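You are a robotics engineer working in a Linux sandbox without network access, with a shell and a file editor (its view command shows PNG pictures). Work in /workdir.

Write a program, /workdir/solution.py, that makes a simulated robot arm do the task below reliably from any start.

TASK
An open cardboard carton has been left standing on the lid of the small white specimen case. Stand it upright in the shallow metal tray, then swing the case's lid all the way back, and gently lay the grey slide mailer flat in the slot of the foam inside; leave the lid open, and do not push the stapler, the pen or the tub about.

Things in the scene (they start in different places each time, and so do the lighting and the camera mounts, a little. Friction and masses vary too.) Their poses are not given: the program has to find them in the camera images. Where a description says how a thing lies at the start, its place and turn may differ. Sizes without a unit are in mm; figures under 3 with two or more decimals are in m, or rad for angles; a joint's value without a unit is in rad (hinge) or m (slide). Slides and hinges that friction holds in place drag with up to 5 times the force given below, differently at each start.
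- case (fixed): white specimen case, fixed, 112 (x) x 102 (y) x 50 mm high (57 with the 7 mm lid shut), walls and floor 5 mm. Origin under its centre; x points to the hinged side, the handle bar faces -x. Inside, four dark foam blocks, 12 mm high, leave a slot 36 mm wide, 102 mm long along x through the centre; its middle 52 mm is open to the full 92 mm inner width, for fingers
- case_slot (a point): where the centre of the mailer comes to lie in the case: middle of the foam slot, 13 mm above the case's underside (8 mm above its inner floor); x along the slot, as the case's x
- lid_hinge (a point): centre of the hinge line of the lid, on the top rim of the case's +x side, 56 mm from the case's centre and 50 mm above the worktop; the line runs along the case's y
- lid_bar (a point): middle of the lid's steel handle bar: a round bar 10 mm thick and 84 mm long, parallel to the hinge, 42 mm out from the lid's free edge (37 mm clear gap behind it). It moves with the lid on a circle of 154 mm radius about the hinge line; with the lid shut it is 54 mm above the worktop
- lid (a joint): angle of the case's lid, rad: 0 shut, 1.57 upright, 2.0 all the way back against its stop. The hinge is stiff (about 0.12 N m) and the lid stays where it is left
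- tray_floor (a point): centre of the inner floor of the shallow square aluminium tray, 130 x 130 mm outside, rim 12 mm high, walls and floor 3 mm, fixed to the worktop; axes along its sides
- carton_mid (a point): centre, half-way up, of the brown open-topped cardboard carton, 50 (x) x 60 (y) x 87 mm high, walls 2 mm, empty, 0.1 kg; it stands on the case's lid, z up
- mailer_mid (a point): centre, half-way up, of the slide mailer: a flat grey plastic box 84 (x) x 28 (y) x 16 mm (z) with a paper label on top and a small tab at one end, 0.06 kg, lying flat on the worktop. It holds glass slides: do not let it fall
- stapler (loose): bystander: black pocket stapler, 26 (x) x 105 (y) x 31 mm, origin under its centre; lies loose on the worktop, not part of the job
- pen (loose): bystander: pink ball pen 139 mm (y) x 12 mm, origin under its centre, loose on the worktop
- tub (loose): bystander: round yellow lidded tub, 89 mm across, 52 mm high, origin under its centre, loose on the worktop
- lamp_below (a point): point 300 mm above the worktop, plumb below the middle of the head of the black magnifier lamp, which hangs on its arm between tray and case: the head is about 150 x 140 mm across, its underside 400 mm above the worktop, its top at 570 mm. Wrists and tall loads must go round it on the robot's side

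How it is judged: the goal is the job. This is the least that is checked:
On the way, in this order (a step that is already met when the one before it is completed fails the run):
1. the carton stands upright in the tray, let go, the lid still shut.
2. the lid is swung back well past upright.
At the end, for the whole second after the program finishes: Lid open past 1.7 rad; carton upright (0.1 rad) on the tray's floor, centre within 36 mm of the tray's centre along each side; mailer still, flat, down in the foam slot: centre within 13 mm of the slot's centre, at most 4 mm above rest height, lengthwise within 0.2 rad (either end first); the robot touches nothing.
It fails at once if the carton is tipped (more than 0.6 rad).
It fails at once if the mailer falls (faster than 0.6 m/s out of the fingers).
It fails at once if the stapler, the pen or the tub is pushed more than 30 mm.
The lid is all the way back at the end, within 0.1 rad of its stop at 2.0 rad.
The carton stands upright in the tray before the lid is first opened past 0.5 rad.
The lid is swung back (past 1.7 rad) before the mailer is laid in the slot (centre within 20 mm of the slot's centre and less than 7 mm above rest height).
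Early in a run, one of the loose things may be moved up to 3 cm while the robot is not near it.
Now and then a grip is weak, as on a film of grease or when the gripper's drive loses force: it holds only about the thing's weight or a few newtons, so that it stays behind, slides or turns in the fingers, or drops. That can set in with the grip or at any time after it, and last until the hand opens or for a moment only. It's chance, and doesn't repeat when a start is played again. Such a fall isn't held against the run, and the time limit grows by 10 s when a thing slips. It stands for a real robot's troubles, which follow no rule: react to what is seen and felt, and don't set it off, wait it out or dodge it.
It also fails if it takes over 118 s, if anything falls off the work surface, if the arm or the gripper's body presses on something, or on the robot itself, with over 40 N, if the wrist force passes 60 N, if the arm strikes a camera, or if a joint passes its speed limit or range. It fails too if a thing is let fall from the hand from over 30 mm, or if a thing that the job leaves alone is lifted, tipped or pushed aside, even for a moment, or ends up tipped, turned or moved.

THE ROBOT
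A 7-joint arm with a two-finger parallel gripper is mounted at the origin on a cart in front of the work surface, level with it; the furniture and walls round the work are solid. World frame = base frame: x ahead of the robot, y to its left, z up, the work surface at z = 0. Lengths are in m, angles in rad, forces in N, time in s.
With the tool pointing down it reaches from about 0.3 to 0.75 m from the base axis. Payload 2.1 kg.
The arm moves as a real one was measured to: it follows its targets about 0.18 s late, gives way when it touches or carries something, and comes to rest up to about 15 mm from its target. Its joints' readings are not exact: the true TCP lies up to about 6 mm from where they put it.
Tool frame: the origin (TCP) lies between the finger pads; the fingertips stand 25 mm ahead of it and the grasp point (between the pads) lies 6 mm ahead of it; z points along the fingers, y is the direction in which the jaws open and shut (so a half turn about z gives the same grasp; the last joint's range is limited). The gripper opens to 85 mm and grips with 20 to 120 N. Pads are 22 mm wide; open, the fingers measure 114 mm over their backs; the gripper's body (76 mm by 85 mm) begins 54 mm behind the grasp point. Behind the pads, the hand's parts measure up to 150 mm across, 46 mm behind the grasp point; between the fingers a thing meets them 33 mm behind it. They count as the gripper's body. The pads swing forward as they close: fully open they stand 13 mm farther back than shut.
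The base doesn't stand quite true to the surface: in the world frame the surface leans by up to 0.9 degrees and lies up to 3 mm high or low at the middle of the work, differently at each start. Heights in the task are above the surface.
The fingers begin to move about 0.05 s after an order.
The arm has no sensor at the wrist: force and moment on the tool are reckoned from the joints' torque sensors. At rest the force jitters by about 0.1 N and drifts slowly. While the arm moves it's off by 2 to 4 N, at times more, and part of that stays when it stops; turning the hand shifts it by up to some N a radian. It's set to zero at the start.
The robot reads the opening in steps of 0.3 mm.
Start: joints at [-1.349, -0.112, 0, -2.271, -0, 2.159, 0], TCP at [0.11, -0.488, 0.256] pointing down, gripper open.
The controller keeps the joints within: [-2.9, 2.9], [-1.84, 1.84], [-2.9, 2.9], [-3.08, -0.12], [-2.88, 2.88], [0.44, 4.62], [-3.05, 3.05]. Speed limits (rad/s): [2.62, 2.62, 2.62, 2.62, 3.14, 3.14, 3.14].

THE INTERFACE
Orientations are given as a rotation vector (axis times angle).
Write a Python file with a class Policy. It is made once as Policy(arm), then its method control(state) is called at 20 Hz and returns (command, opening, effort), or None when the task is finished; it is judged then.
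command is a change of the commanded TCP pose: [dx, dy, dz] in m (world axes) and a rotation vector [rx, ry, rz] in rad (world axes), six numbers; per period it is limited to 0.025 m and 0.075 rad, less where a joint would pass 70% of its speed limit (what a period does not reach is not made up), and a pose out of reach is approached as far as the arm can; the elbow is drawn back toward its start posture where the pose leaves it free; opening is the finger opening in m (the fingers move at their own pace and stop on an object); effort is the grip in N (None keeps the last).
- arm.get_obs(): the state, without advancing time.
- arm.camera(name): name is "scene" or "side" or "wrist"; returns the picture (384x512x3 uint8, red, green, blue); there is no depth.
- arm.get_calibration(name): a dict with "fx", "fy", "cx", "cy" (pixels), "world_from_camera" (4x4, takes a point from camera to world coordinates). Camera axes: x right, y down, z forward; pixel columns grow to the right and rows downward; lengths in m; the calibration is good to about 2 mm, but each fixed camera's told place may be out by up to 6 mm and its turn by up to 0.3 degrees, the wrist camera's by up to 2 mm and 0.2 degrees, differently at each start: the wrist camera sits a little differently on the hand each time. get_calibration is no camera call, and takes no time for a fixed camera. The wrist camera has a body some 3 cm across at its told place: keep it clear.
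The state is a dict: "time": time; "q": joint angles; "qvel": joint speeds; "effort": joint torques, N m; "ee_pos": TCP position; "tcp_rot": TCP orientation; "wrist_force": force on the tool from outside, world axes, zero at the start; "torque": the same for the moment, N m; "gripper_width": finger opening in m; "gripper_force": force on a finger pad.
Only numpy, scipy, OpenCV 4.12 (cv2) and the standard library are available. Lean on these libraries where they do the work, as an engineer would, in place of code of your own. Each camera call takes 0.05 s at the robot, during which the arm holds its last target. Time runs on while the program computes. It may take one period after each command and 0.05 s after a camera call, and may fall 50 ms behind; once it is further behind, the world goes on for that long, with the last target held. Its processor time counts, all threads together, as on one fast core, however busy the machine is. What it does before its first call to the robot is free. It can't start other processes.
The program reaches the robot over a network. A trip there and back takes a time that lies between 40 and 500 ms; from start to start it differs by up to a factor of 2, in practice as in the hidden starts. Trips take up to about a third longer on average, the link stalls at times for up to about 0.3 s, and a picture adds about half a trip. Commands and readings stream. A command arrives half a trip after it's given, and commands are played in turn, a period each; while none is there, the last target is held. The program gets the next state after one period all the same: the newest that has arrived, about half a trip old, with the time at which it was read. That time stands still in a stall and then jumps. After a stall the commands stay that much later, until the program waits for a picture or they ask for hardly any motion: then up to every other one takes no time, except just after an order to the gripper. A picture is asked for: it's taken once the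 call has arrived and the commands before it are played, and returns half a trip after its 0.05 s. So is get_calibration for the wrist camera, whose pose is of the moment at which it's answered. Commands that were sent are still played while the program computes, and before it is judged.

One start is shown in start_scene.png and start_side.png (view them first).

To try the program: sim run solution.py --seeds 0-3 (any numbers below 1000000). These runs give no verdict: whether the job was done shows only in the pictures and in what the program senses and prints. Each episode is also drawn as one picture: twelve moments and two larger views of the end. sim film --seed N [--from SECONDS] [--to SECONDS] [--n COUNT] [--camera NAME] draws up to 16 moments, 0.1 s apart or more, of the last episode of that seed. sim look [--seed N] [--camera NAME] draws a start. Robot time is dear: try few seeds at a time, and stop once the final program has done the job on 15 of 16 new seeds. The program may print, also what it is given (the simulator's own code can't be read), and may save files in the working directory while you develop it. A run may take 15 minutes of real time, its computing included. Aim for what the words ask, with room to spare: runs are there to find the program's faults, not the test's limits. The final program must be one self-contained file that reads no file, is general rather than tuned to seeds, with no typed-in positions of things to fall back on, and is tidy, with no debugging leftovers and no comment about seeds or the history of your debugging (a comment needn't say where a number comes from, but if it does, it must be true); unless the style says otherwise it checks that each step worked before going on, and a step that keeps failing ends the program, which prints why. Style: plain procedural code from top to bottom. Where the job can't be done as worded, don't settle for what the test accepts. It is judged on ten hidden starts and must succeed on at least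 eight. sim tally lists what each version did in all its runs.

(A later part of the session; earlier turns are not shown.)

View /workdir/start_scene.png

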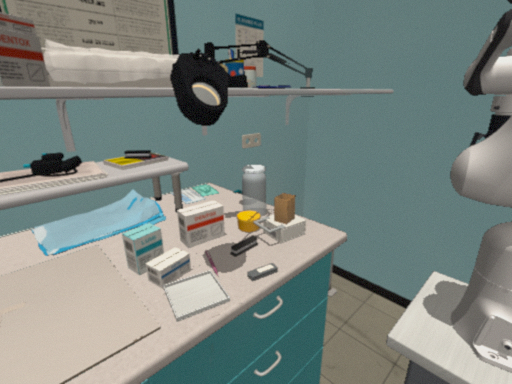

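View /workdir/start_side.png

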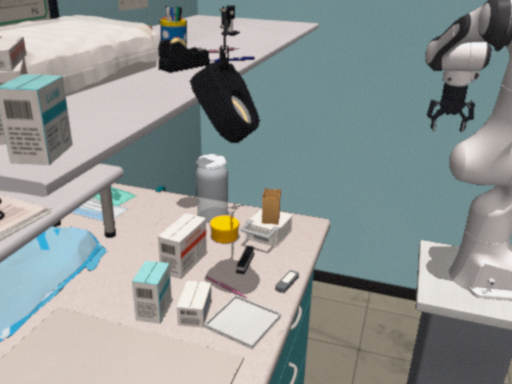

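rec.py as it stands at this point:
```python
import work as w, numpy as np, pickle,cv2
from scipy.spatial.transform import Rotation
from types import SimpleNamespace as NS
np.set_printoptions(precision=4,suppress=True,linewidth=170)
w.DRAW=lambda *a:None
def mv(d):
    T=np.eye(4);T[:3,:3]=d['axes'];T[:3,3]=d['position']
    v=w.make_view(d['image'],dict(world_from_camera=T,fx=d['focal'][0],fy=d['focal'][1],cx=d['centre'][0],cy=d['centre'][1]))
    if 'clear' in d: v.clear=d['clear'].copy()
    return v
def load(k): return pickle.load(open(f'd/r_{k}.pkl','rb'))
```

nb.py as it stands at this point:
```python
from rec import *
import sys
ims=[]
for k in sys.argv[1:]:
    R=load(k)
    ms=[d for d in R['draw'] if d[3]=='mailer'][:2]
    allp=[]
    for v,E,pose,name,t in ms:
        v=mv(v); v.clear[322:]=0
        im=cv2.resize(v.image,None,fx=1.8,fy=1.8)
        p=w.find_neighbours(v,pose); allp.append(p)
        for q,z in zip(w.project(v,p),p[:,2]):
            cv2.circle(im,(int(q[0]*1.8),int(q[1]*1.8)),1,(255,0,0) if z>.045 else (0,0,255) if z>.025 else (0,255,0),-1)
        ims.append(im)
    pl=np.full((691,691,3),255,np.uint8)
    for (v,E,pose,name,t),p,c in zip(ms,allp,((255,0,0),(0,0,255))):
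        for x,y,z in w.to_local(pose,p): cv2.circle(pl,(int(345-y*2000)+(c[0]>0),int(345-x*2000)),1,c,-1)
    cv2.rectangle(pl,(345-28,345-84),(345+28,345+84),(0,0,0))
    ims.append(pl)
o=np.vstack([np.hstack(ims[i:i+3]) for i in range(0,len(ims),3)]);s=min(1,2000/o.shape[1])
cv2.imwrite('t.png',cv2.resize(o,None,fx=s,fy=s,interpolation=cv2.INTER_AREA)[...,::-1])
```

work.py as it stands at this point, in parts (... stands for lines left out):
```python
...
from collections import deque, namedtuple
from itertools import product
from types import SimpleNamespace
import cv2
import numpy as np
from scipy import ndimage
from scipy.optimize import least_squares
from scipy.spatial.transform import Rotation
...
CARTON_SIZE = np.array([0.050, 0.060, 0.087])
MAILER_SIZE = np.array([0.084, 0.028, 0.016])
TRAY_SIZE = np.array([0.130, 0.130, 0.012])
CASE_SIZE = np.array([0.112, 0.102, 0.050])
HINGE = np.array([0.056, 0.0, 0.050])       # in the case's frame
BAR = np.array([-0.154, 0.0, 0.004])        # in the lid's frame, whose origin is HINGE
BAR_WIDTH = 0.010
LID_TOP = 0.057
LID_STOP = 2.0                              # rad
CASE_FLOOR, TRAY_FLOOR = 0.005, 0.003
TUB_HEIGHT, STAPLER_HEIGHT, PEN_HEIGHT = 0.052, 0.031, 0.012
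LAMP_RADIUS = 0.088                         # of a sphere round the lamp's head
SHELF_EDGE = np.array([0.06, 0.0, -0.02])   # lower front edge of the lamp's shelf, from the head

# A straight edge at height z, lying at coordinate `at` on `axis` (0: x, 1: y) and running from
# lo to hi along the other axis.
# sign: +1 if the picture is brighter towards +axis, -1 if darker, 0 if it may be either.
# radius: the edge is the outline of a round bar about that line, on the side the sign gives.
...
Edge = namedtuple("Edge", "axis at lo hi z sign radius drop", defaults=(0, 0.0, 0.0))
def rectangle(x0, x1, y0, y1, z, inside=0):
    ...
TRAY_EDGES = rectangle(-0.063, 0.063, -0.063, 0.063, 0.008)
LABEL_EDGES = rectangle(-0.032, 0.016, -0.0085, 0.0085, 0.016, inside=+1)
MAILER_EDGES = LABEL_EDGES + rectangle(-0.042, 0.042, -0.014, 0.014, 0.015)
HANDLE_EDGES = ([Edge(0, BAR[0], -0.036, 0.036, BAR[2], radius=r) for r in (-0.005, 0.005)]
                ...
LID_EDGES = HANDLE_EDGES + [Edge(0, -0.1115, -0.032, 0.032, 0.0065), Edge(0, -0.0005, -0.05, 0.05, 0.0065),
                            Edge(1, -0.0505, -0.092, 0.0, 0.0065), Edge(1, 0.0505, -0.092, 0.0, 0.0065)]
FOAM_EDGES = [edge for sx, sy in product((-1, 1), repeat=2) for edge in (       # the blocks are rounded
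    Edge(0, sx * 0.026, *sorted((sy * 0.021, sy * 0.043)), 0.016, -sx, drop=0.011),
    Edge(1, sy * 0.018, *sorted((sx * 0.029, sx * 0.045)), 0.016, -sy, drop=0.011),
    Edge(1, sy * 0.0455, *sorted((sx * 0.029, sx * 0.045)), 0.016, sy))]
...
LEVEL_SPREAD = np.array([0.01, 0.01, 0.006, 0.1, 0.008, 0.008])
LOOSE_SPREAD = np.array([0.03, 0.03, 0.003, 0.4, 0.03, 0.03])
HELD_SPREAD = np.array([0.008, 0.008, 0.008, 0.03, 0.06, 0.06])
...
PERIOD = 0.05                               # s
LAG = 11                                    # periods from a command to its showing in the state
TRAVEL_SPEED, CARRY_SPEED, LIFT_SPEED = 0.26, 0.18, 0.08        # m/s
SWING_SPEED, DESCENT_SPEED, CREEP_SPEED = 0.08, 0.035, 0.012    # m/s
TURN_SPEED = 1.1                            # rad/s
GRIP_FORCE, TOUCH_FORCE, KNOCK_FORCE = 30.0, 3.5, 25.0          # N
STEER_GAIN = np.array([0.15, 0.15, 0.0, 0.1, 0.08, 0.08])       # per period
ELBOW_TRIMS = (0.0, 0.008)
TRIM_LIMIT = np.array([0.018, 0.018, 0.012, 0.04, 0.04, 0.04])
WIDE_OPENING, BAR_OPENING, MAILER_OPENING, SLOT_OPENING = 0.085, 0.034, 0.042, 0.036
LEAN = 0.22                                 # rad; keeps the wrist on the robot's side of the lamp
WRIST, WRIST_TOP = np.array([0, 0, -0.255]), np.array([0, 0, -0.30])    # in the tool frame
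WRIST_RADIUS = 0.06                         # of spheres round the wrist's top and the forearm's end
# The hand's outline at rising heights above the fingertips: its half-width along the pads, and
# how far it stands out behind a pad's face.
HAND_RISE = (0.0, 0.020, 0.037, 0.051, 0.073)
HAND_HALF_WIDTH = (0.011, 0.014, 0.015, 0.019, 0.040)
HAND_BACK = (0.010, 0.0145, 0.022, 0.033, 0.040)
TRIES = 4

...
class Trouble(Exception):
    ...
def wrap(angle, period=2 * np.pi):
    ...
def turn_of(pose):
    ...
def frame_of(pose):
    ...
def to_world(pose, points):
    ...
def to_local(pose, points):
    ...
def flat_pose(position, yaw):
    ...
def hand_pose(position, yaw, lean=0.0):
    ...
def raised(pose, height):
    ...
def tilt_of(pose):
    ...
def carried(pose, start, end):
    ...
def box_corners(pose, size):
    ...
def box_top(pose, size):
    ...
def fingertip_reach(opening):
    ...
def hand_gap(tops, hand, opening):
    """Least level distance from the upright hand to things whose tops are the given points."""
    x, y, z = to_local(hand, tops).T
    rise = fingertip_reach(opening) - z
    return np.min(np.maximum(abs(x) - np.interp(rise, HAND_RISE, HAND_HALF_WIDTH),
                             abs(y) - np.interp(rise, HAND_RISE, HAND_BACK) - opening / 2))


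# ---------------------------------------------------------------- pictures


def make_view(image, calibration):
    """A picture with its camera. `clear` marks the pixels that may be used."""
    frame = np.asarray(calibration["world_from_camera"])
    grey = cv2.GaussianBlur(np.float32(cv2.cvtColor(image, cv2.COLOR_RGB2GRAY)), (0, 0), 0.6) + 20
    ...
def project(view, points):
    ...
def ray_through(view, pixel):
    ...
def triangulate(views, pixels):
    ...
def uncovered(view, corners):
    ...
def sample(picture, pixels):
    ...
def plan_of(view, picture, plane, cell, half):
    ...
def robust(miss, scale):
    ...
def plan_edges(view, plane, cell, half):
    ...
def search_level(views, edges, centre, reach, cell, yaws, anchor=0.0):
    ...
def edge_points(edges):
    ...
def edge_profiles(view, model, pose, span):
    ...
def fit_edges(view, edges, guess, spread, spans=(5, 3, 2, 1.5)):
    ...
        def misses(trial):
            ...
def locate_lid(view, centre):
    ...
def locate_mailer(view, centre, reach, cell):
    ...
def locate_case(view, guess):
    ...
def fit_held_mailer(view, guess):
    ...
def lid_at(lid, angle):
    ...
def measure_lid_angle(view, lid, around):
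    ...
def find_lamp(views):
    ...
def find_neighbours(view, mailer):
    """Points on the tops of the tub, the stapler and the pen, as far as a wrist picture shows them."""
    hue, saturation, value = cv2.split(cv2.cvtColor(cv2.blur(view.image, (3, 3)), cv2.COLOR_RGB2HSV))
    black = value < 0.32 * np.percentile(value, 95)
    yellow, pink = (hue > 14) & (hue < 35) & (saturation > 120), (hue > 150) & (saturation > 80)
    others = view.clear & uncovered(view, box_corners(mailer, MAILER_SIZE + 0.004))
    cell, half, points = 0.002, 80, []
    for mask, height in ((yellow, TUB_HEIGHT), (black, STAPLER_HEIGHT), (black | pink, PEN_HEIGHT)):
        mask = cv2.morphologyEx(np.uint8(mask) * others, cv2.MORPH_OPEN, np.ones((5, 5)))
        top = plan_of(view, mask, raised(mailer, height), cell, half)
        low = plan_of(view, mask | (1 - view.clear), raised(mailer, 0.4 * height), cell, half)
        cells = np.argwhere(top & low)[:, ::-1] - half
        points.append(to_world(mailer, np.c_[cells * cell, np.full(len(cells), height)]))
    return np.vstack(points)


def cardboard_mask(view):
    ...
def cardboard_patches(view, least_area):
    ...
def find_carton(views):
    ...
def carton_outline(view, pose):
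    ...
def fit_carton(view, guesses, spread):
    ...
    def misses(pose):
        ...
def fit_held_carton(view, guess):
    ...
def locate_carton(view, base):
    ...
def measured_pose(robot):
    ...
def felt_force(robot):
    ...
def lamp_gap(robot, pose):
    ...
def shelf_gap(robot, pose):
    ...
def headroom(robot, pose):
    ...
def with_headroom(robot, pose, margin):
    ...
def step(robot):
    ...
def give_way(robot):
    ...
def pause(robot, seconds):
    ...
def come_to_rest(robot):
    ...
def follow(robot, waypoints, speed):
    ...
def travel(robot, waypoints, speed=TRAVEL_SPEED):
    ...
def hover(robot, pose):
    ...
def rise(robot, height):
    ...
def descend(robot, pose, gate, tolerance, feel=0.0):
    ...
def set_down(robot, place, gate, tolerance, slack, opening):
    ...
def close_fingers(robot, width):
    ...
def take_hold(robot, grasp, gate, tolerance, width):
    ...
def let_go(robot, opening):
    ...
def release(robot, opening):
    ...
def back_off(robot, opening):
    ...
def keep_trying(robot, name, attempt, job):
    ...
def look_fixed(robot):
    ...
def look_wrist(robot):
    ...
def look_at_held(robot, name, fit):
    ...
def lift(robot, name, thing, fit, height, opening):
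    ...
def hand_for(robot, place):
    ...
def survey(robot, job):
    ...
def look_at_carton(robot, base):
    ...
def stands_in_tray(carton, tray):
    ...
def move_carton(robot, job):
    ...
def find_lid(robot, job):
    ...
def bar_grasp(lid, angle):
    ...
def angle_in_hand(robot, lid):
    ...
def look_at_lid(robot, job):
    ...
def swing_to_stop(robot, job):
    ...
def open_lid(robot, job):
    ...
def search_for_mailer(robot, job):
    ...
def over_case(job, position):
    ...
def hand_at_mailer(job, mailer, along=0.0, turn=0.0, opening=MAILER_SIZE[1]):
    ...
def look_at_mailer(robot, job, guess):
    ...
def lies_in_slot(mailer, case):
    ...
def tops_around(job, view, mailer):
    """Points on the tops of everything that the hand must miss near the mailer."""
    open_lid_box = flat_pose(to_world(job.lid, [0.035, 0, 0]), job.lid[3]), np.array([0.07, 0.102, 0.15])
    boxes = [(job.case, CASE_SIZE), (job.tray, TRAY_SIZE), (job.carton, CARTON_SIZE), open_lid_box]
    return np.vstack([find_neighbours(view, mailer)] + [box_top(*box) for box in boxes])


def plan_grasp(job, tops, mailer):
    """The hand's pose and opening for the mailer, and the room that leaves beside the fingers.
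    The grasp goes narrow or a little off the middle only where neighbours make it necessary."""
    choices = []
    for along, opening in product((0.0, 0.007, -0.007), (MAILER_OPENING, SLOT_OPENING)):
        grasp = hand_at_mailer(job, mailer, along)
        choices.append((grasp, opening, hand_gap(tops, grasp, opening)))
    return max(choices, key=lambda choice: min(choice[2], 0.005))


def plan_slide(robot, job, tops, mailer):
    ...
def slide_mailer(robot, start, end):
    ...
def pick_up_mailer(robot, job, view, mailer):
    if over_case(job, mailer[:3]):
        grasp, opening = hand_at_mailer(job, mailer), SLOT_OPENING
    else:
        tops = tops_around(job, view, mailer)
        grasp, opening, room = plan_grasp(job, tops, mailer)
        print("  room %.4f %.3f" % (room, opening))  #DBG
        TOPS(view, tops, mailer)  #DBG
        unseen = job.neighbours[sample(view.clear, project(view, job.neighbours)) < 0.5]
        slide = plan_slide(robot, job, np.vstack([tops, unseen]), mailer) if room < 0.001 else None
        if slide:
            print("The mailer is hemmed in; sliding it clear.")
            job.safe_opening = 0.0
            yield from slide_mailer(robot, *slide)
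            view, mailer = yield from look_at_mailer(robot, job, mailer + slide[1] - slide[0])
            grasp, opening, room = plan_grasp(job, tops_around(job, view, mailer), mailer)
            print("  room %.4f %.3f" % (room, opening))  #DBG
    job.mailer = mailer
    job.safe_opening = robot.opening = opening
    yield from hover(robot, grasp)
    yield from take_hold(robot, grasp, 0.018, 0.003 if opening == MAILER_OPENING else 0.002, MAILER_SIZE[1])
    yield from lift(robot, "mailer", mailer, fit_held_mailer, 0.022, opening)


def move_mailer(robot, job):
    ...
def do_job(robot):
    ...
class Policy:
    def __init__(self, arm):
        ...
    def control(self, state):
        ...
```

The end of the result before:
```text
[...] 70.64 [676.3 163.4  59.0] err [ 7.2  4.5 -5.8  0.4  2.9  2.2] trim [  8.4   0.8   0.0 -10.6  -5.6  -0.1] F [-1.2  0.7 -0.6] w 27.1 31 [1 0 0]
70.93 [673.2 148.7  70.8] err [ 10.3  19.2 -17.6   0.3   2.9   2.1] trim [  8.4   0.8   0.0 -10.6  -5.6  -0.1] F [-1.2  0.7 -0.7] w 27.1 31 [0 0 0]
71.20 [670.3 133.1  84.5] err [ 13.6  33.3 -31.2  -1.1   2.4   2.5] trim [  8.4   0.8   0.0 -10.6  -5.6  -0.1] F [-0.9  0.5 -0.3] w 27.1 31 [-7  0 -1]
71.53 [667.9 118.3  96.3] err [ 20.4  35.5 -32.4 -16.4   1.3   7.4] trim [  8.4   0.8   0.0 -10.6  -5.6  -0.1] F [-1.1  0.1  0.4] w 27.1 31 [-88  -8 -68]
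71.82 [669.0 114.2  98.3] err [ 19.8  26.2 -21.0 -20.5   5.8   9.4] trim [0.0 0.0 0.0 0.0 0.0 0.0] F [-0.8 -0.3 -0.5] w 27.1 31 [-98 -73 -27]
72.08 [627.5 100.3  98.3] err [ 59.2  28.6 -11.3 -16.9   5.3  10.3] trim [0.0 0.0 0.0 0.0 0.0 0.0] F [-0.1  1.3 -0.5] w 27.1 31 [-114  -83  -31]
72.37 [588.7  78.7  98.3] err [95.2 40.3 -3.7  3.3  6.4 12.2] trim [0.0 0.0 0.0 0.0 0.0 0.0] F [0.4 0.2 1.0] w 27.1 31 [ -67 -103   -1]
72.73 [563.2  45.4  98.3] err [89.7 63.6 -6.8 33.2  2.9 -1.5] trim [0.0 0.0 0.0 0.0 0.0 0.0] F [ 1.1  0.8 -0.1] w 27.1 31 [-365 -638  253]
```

```bash
cd /workdir && python3 - <<'E'
s=open('work.py').read()
def rep(a,b,n=1):
    global s
    assert s.count(a)==n,(a,s.count(a))
    s=s.replace(a,b)
rep("""TUB_HEIGHT, STAPLER_HEIGHT, PEN_HEIGHT = 0.052, 0.031, 0.012
""","""# Things to keep off: the height of each, and two heights at which it shows its colour.
TUB, STAPLER, PEN = (0.052, 0.052, 0.020), (0.031, 0.031, 0.012), (0.012, 0.012, 0.005)
STRIPED_BOX = (0.113, 0.074, 0.064)
""")
a=s.index("# The hand's outline at rising"); b=s.index("TRIES = 4")
s=s[:a]+"""# The fingers' outline at rising heights above their tips: their half-width along the pads, and
# how far they stand out behind a pad's face. Above them come the knuckles and the body.
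FINGER_RISE = (0.0, 0.020, 0.037, 0.051, 0.060)
FINGER_HALF_WIDTH = (0.011, 0.014, 0.015, 0.019, 0.019)
FINGER_BACK = (0.010, 0.0145, 0.022, 0.033, 0.034)
KNUCKLES_HALF_SIZE, BODY_HALF_SIZE = (0.019, 0.068), (0.038, 0.043)
"""+s[b:]
a=s.index("    x, y, z = to_local(hand, tops).T"); b=s.index("# ---------------------------------------------------------------- pictures")
s=s[:a]+"""    x, y, z = to_local(hand, tops).T
    rise = fingertip_reach(opening) - z
    fingers = np.interp(rise, FINGER_RISE, FINGER_HALF_WIDTH), np.interp(rise, FINGER_RISE, FINGER_BACK) + opening / 2
    gaps = [np.maximum(abs(x) - a, abs(y) - b) for a, b in (fingers, KNUCKLES_HALF_SIZE, BODY_HALF_SIZE)]
    return np.where(rise < FINGER_RISE[-1], gaps[0], np.min(gaps, axis=0)).min()


"""+s[b:]
rep('''"""Points on the tops of the tub, the stapler and the pen, as far as a wrist picture shows them."""''',
'''"""Points on the tops of the loose things round the mailer, as far as a wrist picture shows them."""''')
rep("""    others = view.clear & unc""","""    red = (hue < 8) & (saturation > 130)
    others = view.clear & unc""")
a=s.index("    for mask, height in ((yellow"); b=s.index("    return np.vstack(points)")
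s=s[:a]+"""    for mask, (height, upper, lower) in ((yellow, TUB), (black, STAPLER), (black | pink, PEN), (red, STRIPED_BOX)):
        mask = cv2.morphologyEx(np.uint8(mask) * others, cv2.MORPH_OPEN, np.ones((5, 5)))
        at_upper = plan_of(view, mask, raised(mailer, upper), cell, half)
        at_lower = plan_of(view, mask | (1 - view.clear), raised(mailer, lower), cell, half)
        cells = np.argwhere(at_upper & at_lower)[:, ::-1] - half
        points.append(to_world(mailer, np.c_[cells * cell, np.full(len(cells), height)]))
"""+s[b:]
rep("""    return np.vstack([find_neighbours(view, mailer)] + [box_top(*box) for box in boxes])
""","""    out_of_sight = job.neighbours[sample(view.clear, project(view, job.neighbours)) < 0.5]
    return np.vstack([find_neighbours(view, mailer), out_of_sight] + [box_top(*box) for box in boxes])
""")
rep("""        unseen = job.neighbours[sample(view.clear, project(view, job.neighbours)) < 0.5]
""","")
rep("np.vstack([tops, unseen])","tops")
rep("product((0.0, 0.007, -0.007),","product((0.0, 0.004, -0.004, 0.008, -0.008),")
open('work.py','w').write(s)
E
cat > nb.py <<'E'
from rec import *
import sys,glob,time
ims=[]
for k in sys.argv[1:]:
    R=load(k); D={}
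    for d in R['draw']: D.setdefault(d[3],[]).append(d)
    if len(D.get('mailer',[]))<2: continue
    (v0,_,m0,*_),(v1,_,m1,*_)=D['mailer'][:2]
    v0,v1=mv(v0),mv(v1); v0.clear[322:]=0; v1.clear[322:]=0
    lid=w.flat_pose(D['lid'][0][2][:3],D['lid'][0][2][3]); c=D['carton'][-1][2]; m0=w.flat_pose(m0[:3],m0[3]); m1=w.flat_pose(m1[:3],m1[3])
    job=NS(lid=lid,case=w.flat_pose(w.to_world(lid,-w.HINGE),lid[3]),carton=c,tray=w.flat_pose(c[:3],0),neighbours=w.find_neighbours(v0,m0))
    robot=NS(lamp=w.find_lamp([mv(d) for d in R['fixed'][0]]))
    if w.over_case(job,m1[:3]): continue
    t=time.time(); tops=w.tops_around(job,v1,m1); g,o,room=w.plan_grasp(job,tops,m1); print(k,m1[:2],w.to_local(m1,g[:3])[0].round(3),o,round(room,4),'%.2fs'%(time.time()-t))
    if room<0.001: t=time.time(); w.plan_slide(robot,job,tops,m1); print('%.2fs'%(time.time()-t))
    pl=w.plan_of(v0,v0.image,w.flat_pose(m1[:3]+[0,0,.008],0),0.0008,240)
    for x,y,z in tops-m1[:3]: cv2.circle(pl,(int(240+x/.0008),int(240+y/.0008)),1,(255,0,255) if z>.08 else (255,0,0) if z>.04 else (0,0,255) if z>.02 else (0,255,0),-1)
    cv2.putText(pl,'%s %.4f'%(k,room),(5,20),0,.7,(0,0,0),2); ims.append(pl)
while len(ims)%4: ims.append(ims[0]*0)
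cv2.imwrite('t.png',np.vstack([np.hstack(ims[i:i+4]) for i in range(0,len(ims),4)])[...,::-1])
E
python3 nb.py 65800 67010 66617 66990 66733 64790 66812 66852 68465 66860 67609
```

View /workdir/t.png

```text
65800 [0.6722 0.1403] -0.008 0.036 0.001 0.05s
  slide None 0.0
0.19s
67010 [0.6296 0.0408] 0.0 0.036 -0.0168 0.04s
  slide (array([ 0.6234, -0.0249,  0.0302, -0.0946, -0.    ,  3.1416]), array([ 0.6312,  0.0577,  0.0302, -0.0946, -0.    ,  3.1416])) 0.009996954376681591
0.22s
66617 [0.6425 0.1538] -0.008 0.036 0.0056 0.04s
66990 [0.6087 0.1575] 0.0 0.042 0.0516 0.04s
66733 [0.5194 0.1641] 0.0 0.042 0.0296 0.04s
64790 [0.6136 0.1285] 0.0 0.042 0.0268 0.04s
66812 [0.5038 0.2028] 0.0 0.042 0.0576 0.04s
66852 [0.5143 0.1025] 0.0 0.042 0.0236 0.04s
```

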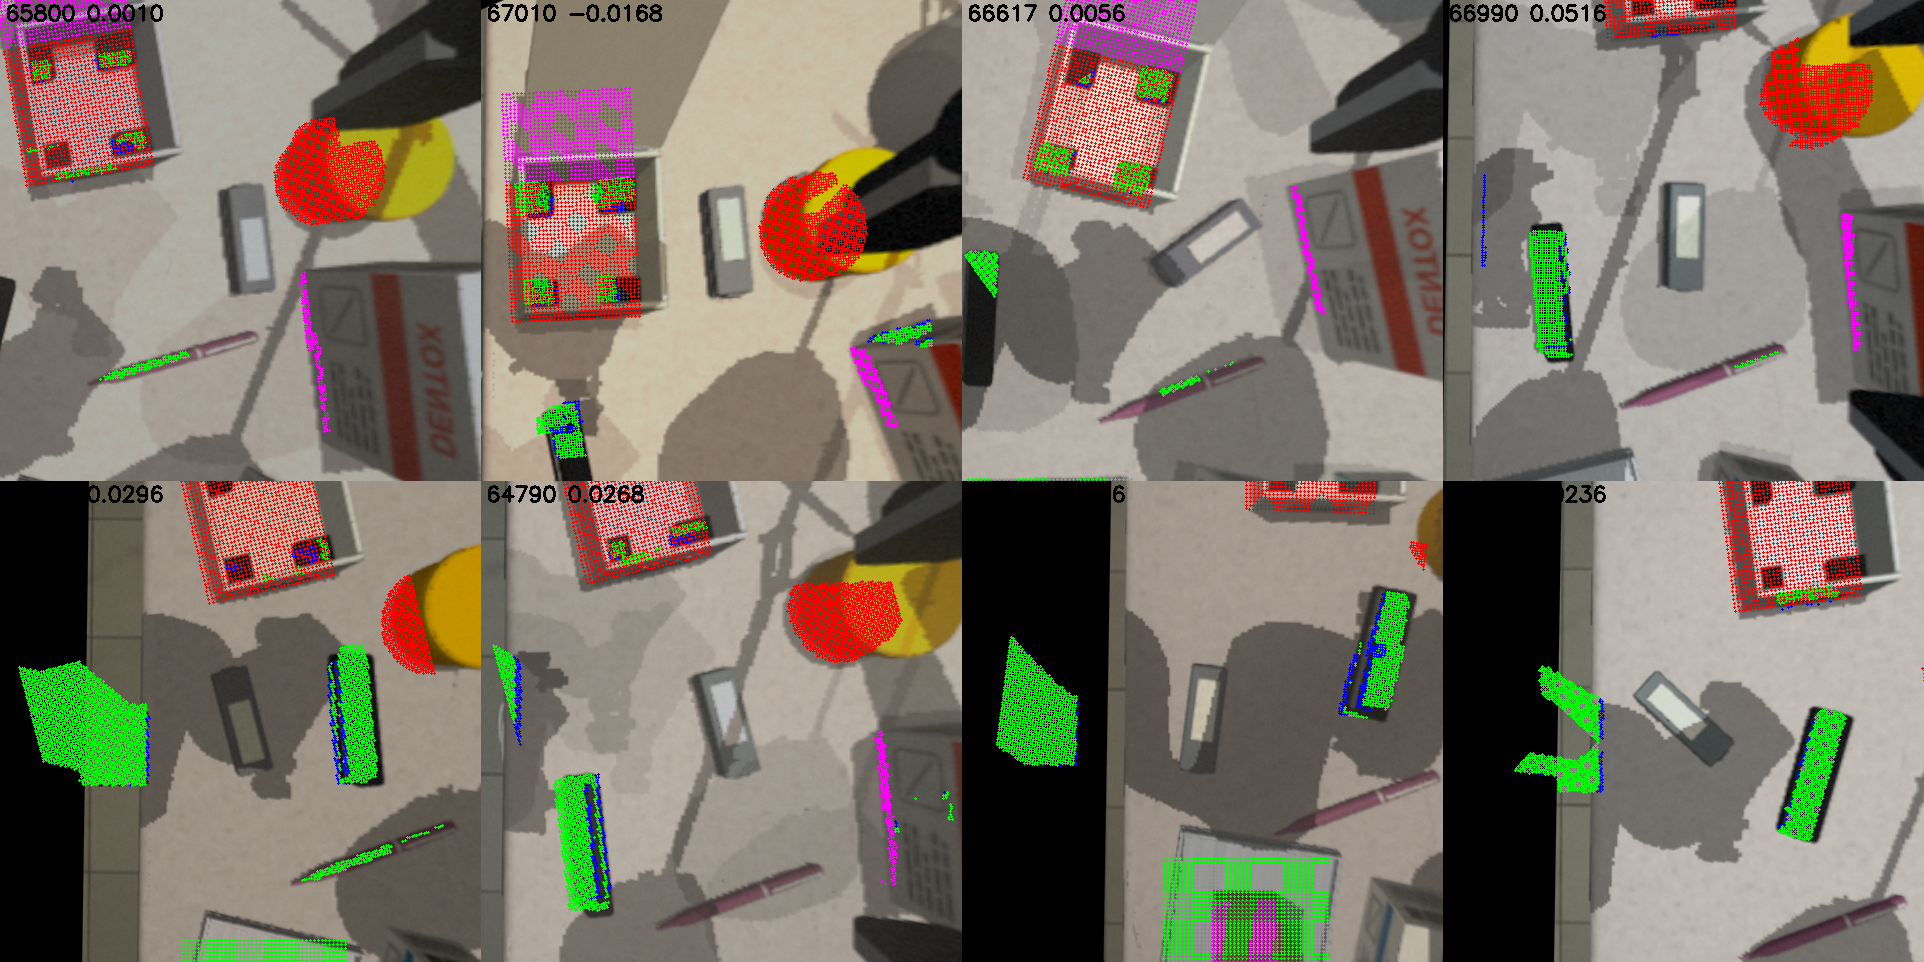

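```bash
cd /workdir && python3 - <<'E'
s=open('work.py').read()
def rep(a,b,n=1):
    global s
    assert s.count(a)==n,(a,s.count(a))
    s=s.replace(a,b)
rep("""    yellow, pink = (hue > 14) & (hue < 35) & (saturation > 120), (hue > 150) & (saturation > 80)
""","""    yellow = (hue > 14) & (hue < 35) & (saturation > 120)
    pink = ndimage.binary_dilation((hue > 150) & (hue < 177) & (saturation > 50), iterations=2)
""")
rep("(black | pink, PEN)","(pink, PEN)")
rep("(0.031, 0.031, 0.012), (0.012, 0.012, 0.005)","(0.031, 0.031, 0.012), (0.012, 0.008, 0.004)")
open('work.py','w').write(s)
E
python3 nb.py 65800 67010 66617 66990 66733 64790 66812 66852
cat > faults.py <<'E'

_P2 = Policy
FLAG = {}
_aih = angle_in_hand
def angle_in_hand(robot, lid):
    a = _aih(robot, lid)
    if FLAG.get('on') and a > 0.5 and 'bar' not in FLAG: FLAG['bar'] = 12; print('INJECT bar lost')
    return a
_lc = locate_case
def locate_case(view, guess):
    p = _lc(view, guess)
    if FLAG.get('on') and 'case' not in FLAG:
        FLAG['case'] = 1; print('INJECT slot error'); p = np.r_[to_world(p, [0, 0.009, 0]), p[3:]]
    return p
class Policy(_P2):
    def control(self, state):
        if 'on' not in FLAG:
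            FLAG['on'] = int(self.robot.arm.get_calibration('scene')['world_from_camera'][1, 3] * 1e5) not in (65800, 66617)
        if FLAG.get('bar', 0) == 1: state = dict(state, gripper_width=0.0)
        c = super().control(state)
        if FLAG.get('bar', 0) > 0:
            FLAG['bar'] -= 1; c = (c[0], 0.05, c[2])
        return c
E
cat work.py devtail.py faults.py > dev.py; sim run dev.py --seeds 13,15,17,18; sim tally | tail -2
```

View /workdir/t.png

```text
65800 [0.6722 0.1403] -0.008 0.036 0.001 0.05s
  slide None 0.0
0.23s
67010 [0.6296 0.0408] 0.0 0.036 -0.0168 0.05s
  slide (array([ 0.6234, -0.0249,  0.0302, -0.0946, -0.    ,  3.1416]), array([ 0.6312,  0.0577,  0.0302, -0.0946, -0.    ,  3.1416])) 0.009996954376681591
0.28s
66617 [0.6425 0.1538] -0.008 0.036 0.0056 0.05s
66990 [0.6087 0.1575] 0.0 0.042 0.0516 0.05s
66733 [0.5194 0.1641] 0.0 0.042 0.0296 0.04s
64790 [0.6136 0.1285] 0.0 0.042 0.0268 0.05s
66812 [0.5038 0.2028] 0.0 0.042 0.0576 0.04s
66852 [0.5143 0.1025] 0.0 0.042 0.0236 0.04s
seed 13: ran (66.03 s, 1.08 s of it while the program computed)
  peaks (forces smoothed over 0.04 s; joint_speed as a share of its limit): {'wrist_N': 11.91, 'joint_speed': 0.24}
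  printed:
      survey [0.6207 0.2626 0.4947] [0.5542 0.0625 0.057 ] [0.5145 0.4071 0.     1.53   0.     0.    ] 0.95
      carton [ 0.5637  0.0669  0.0573  0.1237 -0.0023  0.0045] 1.00
      descend 9.1 [ -4.6  -1.1 -22.9   1.3  -4.4  -7.1] [  6.3  -1.7   0.   30.4  -7.6 -10.4] waited 0.00
      at grasp [-7.  -0.8 -2.2 -5.  -2.8 -4. ]
      grip 11.0 0.0596 33
      held [-0.0019  0.0021  0.0011  0.012   0.0036 -0.0013] 1.00 1
      held [ 0.     -0.0002 -0.0001 -0.0019  0.0004 -0.0013] 1.00 1
      touch 19.6 [-2.9 -2.  -3.6  3.5  4.2  1. ] [  2.6   5.9   0.  -21.1  -6.7  14.5] waited 0.00
      carton [0.5205 0.4104 0.0046 0.0037 0.0025 0.0113] 1.00
      lid [0.5754 0.007  0.0525 4.9474 0.0018 0.0029] 0.82 0.87
      descend 29.7 [ -0.2   0.2 -22.2   1.2  -5.3   6.2] [ 1.1  0.1  0.  12.1 -6.9  8.8] waited 0.00
      at grasp [ 0.5  0.2 -1.7 -0.6 -3.2  1.6]
      grip 31.4 0.0089 30
      swing 37.7 2.180 2.020
      lid angle 2.030 0.60, expected 2.02
      mailer [0.6445 0.1562 0.0023 2.5078 0.0003 0.0001] 0.89 1.00
      mailer [ 0.6421  0.1547  0.004   2.513  -0.0006 -0.0006] 0.87 1.00
      in slot? [-0.0721  0.0992  0.0015  0.7072  0.    ]
      room 0.0052 0.036
      descend 49.8 [ -0.4   0.6 -21.   -3.1  -5.8   8.2] [  7.    3.8   0.  -21.7   2.2   5.7] waited 0.35
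      at grasp [ 0.4 -0.1 -1.9 -0.6 -5.7  5.4]
      grip 51.5 0.0271 31
      held [ 0.001   0.0014 -0.0012  0.0022  0.0023 -0.    ] 1.00 1
      held [ 0.0001 -0.0001  0.0001  0.0001 -0.0012 -0.0011] 1.00 1
      case [ 0.0025 -0.0019  0.0014 -0.     -0.0041 -0.0009] 1.00
      touch 61.0 [ 0.6 -0.6  0.9  4.  -5.6 -3.8] [  1.5   0.5   0.  -16.5   2.8   9.5] waited 0.00
      mailer [0.5663 0.0602 0.0081 1.8022 0.     0.    ] 0.92 1.00
      in slot? [-0.0003  0.0016  0.0042 -0.0035  0.    ]
    Done after 64 s.
    id 66617 min lamp gap 0.013 shelf 0.035
seed 15: ran (88.15 s, 1.02 s of it while the program computed)
  peaks (forces smoothed over 0.04 s; joint_speed as a share of its limit): {'wrist_N': 13.11, 'joint_speed': 0.33}
  printed:
      survey [0.6202 0.2519 0.4856] [0.529  0.0202 0.057 ] [0.5298 0.4137 0.     0.27   0.     0.    ] 0.86
      carton [ 0.5402  0.0251  0.0533  0.1953 -0.0224  0.0067] 1.00
      descend 9.3 [ -3.4  -1.  -30.9   5.4  -5.4  -6. ] [ 6.2 -1.4  0.  25.9 -7.6 -4.2] waited 0.00
      at grasp [-7.1 -0.9 -2.5 -0.1 -1.4 -7.1]
      grip 11.3 0.0596 33
      held [-0.0027 -0.0005 -0.0174  0.0168  0.0035  0.0049] 0.90 1
      descend 15.6 [-1.3  0.4  1.   1.5 -5.1  3.2] [ 5.8  2.9  0.  -5.7 -7.1  9.5] waited 0.00
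    17 s, moving the carton, try 1: the carton shifted in the fingers
      carton [ 0.5413  0.024   0.0529  0.1941 -0.0315  0.0071] 0.97
      descend 25.1 [ -3.6  -0.1 -27.    0.1  -5.7   0.3] [ -0.5   0.6   0.   15.2 -11.5   8.7] waited 0.00
      at grasp [-1.1  1.  -2.  -1.5 -1.6 -3.1]
      grip 27.0 0.0596 33
      held [-0.001  -0.0006  0.0013  0.0166  0.0046 -0.0028] 0.89 1
      held [-0.0004 -0.     -0.0028 -0.0062 -0.0009  0.0043] 0.92 1
      touch 36.1 [-3.6 -2.2 -2.9 -2.6  5.3  3.4] [  1.5   5.7   0.  -24.   -6.8  15.8] waited 0.00
      carton [ 0.5373  0.4172  0.0036  0.0051 -0.0257  0.0202] 0.96
      lid [ 0.5334 -0.0221  0.0476  4.5471  0.0172  0.0064] 0.82 0.91
      descend 46.8 [ -0.8  -1.  -23.6  -1.3  -9.6   0.6] [  8.8   0.4   0.   -8.6 -10.6  -2.5] waited 0.00
      at grasp [-0.3 -1.2 -1.3  0.5 -4.9  0.8]
      grip 48.6 0.0089 30
      swing 54.6 2.164 2.011
      lid angle 2.031 0.74, expected 2.01
      mailer [0.6753 0.1399 0.004  4.5984 0.0003 0.0001] 0.92 1.00
      mailer [ 0.6724  0.1402  0.0007  4.6044 -0.0003 -0.0002] 0.91 0.98
      in slot? [-0.127   0.1104  0.0031  0.0574  0.    ]
      room 0.0018 0.036
      descend 71.0 [ -2.2  -0.4 -21.2   1.5   1.5  -1.5] [ -2.    2.5   0.  -20.8  16.8 -15. ] waited 3.05
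      at grasp [ 3.3  0.7 -2.9  1.8  6.1 15.9]
      grip 72.8 0.0271 31
      held [-0.0008  0.0005  0.0002  0.0036  0.006   0.0001] 1.00 1
      held [0.     0.0001 0.0001 0.001  0.0047 0.0001] 1.00 1
      case [ 0.0006  0.0017  0.0026 -0.0025 -0.0005  0.    ] 0.91
      touch 82.9 [ 1.9  0.3  1.  -1.7  1.1 -1.7] [ 3.7 -2.7  0.  27.5 -0.5  9.1] waited 0.00
      mailer [ 0.5434  0.0338  0.0048  4.5477  0.0006 -0.    ] 0.92 1.00
      in slot? [0.001  0.0003 0.0046 0.0032 0.    ]
    Done after 87 s.
    id 65800 min lamp gap 0.016 shelf 0.030
seed 17: ran (92.14 s, 1.12 s of it while the program computed)
  peaks (forces smoothed over 0.04 s; joint_speed as a share of its limit): {'wrist_N': 12.36, 'joint_speed': 0.44}
  printed:
      survey [0.622  0.2709 0.4989] [ 0.5145 -0.0937  0.057 ] [0.5131 0.3944 0.     0.27   0.     0.    ] 0.88
      carton [ 0.5253 -0.1104  0.0579  1.5135 -0.0066 -0.0146] 1.00
      descend 8.4 [ -4.7   0.7 -23.2   0.6  -3.3  -5.1] [ 5.9 -2.6  0.  -8.9 -4.6 -7.7] waited 0.00
      at grasp [-7.   1.2 -2.3  1.3 -3.  -4. ]
      grip 10.2 0.0497 31
      held [-0.0009  0.0011 -0.001   0.004   0.0014  0.0027] 1.00 1
      held [ 0.     -0.0001 -0.0002 -0.0007 -0.0001  0.0045] 1.00 1
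      touch 19.5 [-2.9 -2.  -6.   9.2  5.4  0.6] [  2.2   5.5   0.  -16.8  -4.2  13.8] waited 0.00
      carton [ 0.5182  0.3972  0.0083  1.5535 -0.0176 -0.0029] 1.00
      lid [ 0.5294 -0.1783  0.0498  4.6623  0.0134  0.0115] 0.88 0.96
      descend 29.9 [ -0.7   0.4 -24.3  -5.4  -7.4   6.2] [  8.3  -0.5   0.  -19.4  -6.8   4.6] waited 0.00
      at grasp [-0.1  0.6 -1.6 -3.5 -3.8  6.2]
      grip 31.6 0.0089 30
    INJECT bar lost
    34 s, opening the lid, try 1: it slipped out of the fingers
      lid angle 1.066 0.54, expected 0.80
      descend 41.2 [ -4.   -1.8 -23.7   0.3  -9.2  -3.6] [ 0.4 -4.9  0.  22.8 -4.3 -6.4] waited 0.00
      at grasp [-2.2  0.9 -2.4 -3.1 -6.3  2.2]
      grip 43.0 0.0089 30
      swing 46.9 2.161 2.013
      lid angle 2.023 0.63, expected 2.01
      mailer [0.4874 0.2135 0.0063 4.4713 0.0001 0.    ] 0.90 1.00
      mailer [0.4897 0.2198 0.0059 4.4698 0.0006 0.0002] 0.91 0.98
      in slot? [-0.3396 -0.0596  0.006  -0.1925  0.    ]
      room 0.0296 0.042
      descend 61.1 [ -2.1  -0.3 -23.4  -3.9   5.2   1.1] [  6.3   5.6   0.  -21.4   6.9   2. ] waited 0.00
      at grasp [-0.7 -0.6 -1.9  0.6  1.8  1.9]
      grip 62.9 0.0271 31
      held [ 0.0004 -0.0001 -0.0007 -0.0062  0.0175 -0.0001] 1.00 1
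      held [ 0.      0.0001 -0.0001  0.0015  0.0031  0.0006] 1.00 1
      case [ 0.0028  0.0032  0.0024  0.0006 -0.0025  0.0016] 0.98
    INJECT slot error
      touch 73.2 [ -0.9   0.  -11.1   6.1  -0.2   2.2] [ 8.1 -2.6  0.  12.3  8.9 10.3] waited 0.00
    73 s, moving the mailer, try 1: it came down on something 11 mm too high
      held [-0.      0.0001  0.0002 -0.0013  0.0018  0.0012] 1.00 1
      case [-0.0007  0.0001  0.0021  0.0046 -0.0003 -0.0003] 0.58
    77 s, moving the mailer, try 2: the foam was not recognised
      held [0.     0.0001 0.0002 0.0007 0.0026 0.0009] 1.00 1
      case [-0.009  -0.0007  0.0001 -0.004  -0.0064 -0.0015] 1.00
      touch 86.8 [ 1.6 -0.5  0.8  0.3 -0.6 -2.9] [  3.7  -5.9   0.  -10.  -16.    7.1] waited 0.20
      mailer [ 0.5355 -0.1214  0.0058  4.6492  0.0005  0.0001] 0.90 1.00
      in slot? [ 0.0011  0.0006  0.0034 -0.0097  0.    ]
    Done after 91 s.
    id 65146 min lamp gap 0.025 shelf 0.084
seed 18: ran (86.55 s, 0.87 s of it while the program computed)
  peaks (forces smoothed over 0.04 s; joint_speed as a share of its limit): {'wrist_N': 13.71, 'joint_speed': 0.37}
  printed:
      survey [0.6255 0.2583 0.4898] [ 0.5578 -0.0767  0.057 ] [0.514  0.4059 0.     0.27   0.     0.    ] 0.86
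      carton [ 0.5623 -0.0661  0.0591 -0.2426 -0.0209 -0.0017] 1.00
      descend 9.5 [ -4.8   0.4 -22.9   0.3  -5.3  -3.4] [ 5.  -1.8  0.  -8.5 -9.5 -7.3] waited 0.00
      at grasp [-6.2  0.7 -2.3  0.9 -3.5 -0.8]
      grip 11.2 0.0596 33
      held [-0.0003  0.0014  0.0012  0.0027 -0.0035  0.0027] 1.00 1
      held [-0.     -0.0001  0.     -0.0014  0.0004 -0.0009] 1.00 1
      touch 20.7 [-1.2 -1.2 -4.4  5.7 -1.4  2.3] [ 4.6  6.7  0.  -6.8 -4.8 12.6] waited 0.00
      carton [ 0.5181  0.4077  0.0059 -0.0156 -0.0271  0.0051] 1.00
      lid [ 0.5598 -0.1173  0.0534  4.7518  0.006   0.0182] 0.88 0.96
      descend 31.2 [ -0.5   0.2 -22.6  -1.1  -5.6  -0.1] [-1.4 -1.2  0.  -8.2 -7.6 -3.7] waited 0.00
      at grasp [ 0.4  0.5 -1.7 -0.1 -2.8  2.7]
      grip 32.9 0.0089 30
    INJECT bar lost
    35 s, opening the lid, try 1: it slipped out of the fingers
      lid angle 0.967 0.46, expected 0.78
      descend 42.2 [ -2.9  -2.3 -21.3   3.3  -5.2  -5.9] [-0.6 -5.3  0.  23.4 -6.6 -9. ] waited 0.00
      at grasp [-0.9 -0.4 -2.5  0.6 -2.9 -2.3]
      grip 43.9 0.0089 30
      swing 48.5 2.205 2.007
      lid angle 2.017 0.63, expected 2.01
      mailer [ 0.5088  0.2163  0.003   1.7169  0.0001 -0.0001] 0.92 1.00
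      mailer [ 0.5078  0.2185  0.0051  1.7144 -0.0006 -0.0006] 0.92 1.00
      in slot? [-0.2815 -0.0387  0.0017  0.1041  0.    ]
      room 0.0479 0.042
      descend 60.9 [ -0.7   1.4 -21.8  -9.7   2.9   7. ] [  7.3   4.8   0.  -16.    1.1   3.4] waited 0.00
      at grasp [-0.5  0.3 -2.1 -5.4  3.4  4.5]
      grip 62.5 0.0271 31
      held [ 0.001   0.0002 -0.0008  0.0037 -0.0045 -0.0009] 1.00 1
      held [ 0.     -0.0001 -0.0002  0.0003  0.0045 -0.0017] 1.00 1
      case [ 0.002   0.0007  0.0018  0.0005 -0.0008  0.0033] 0.92
    INJECT slot error
      touch 72.5 [ -2.1   0.6 -10.9  -2.    0.7   2.5] [ 6.5  0.2  0.  13.3 19.5 13.7] waited 0.00
    73 s, moving the mailer, try 1: it came down on something 11 mm too high
      held [ 0.      0.0003  0.0004 -0.0016 -0.0062 -0.0022] 1.00 1
      case [-0.0008 -0.0005  0.0014  0.0031 -0.0061 -0.0017] 0.62
    76 s, moving the mailer, try 2: the foam was not recognised
      held [ 0.     -0.     -0.     -0.0003  0.0025 -0.0013] 1.00 1
      case [ 0.0003 -0.0017 -0.0031 -0.0064 -0.0005 -0.0004] 0.56
    80 s, moving the mailer, try 3: the foam was not recognised
      held [ 0.0001 -0.0003 -0.0005  0.0021  0.0048 -0.0008] 1.00 1
      case [-0.0011 -0.0005  0.0027 -0.0015 -0.0026 -0.0005] 0.61
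    85 s, moving the mailer, try 4: the foam was not recognised
    Stopped: moving the mailer failed 4 times.
    id 66155 min lamp gap 0.005 shelf 0.062
seed 13 drawn, picture: /workdir/pics/film_67_13.png
seed 15 drawn, picture: /workdir/pics/film_67_15.png
seed 17 drawn, picture: /workdir/pics/film_67_17.png
seed 18 drawn, picture: /workdir/pics/film_67_18.png
4 run
version 12, dev.py: 4 runs, on seeds 13,15,17-18; peak wrist force 14 N, highest fall 0 mm, largest shift of a thing to be left alone 0 mm
The program as it stands hasn't run.
```

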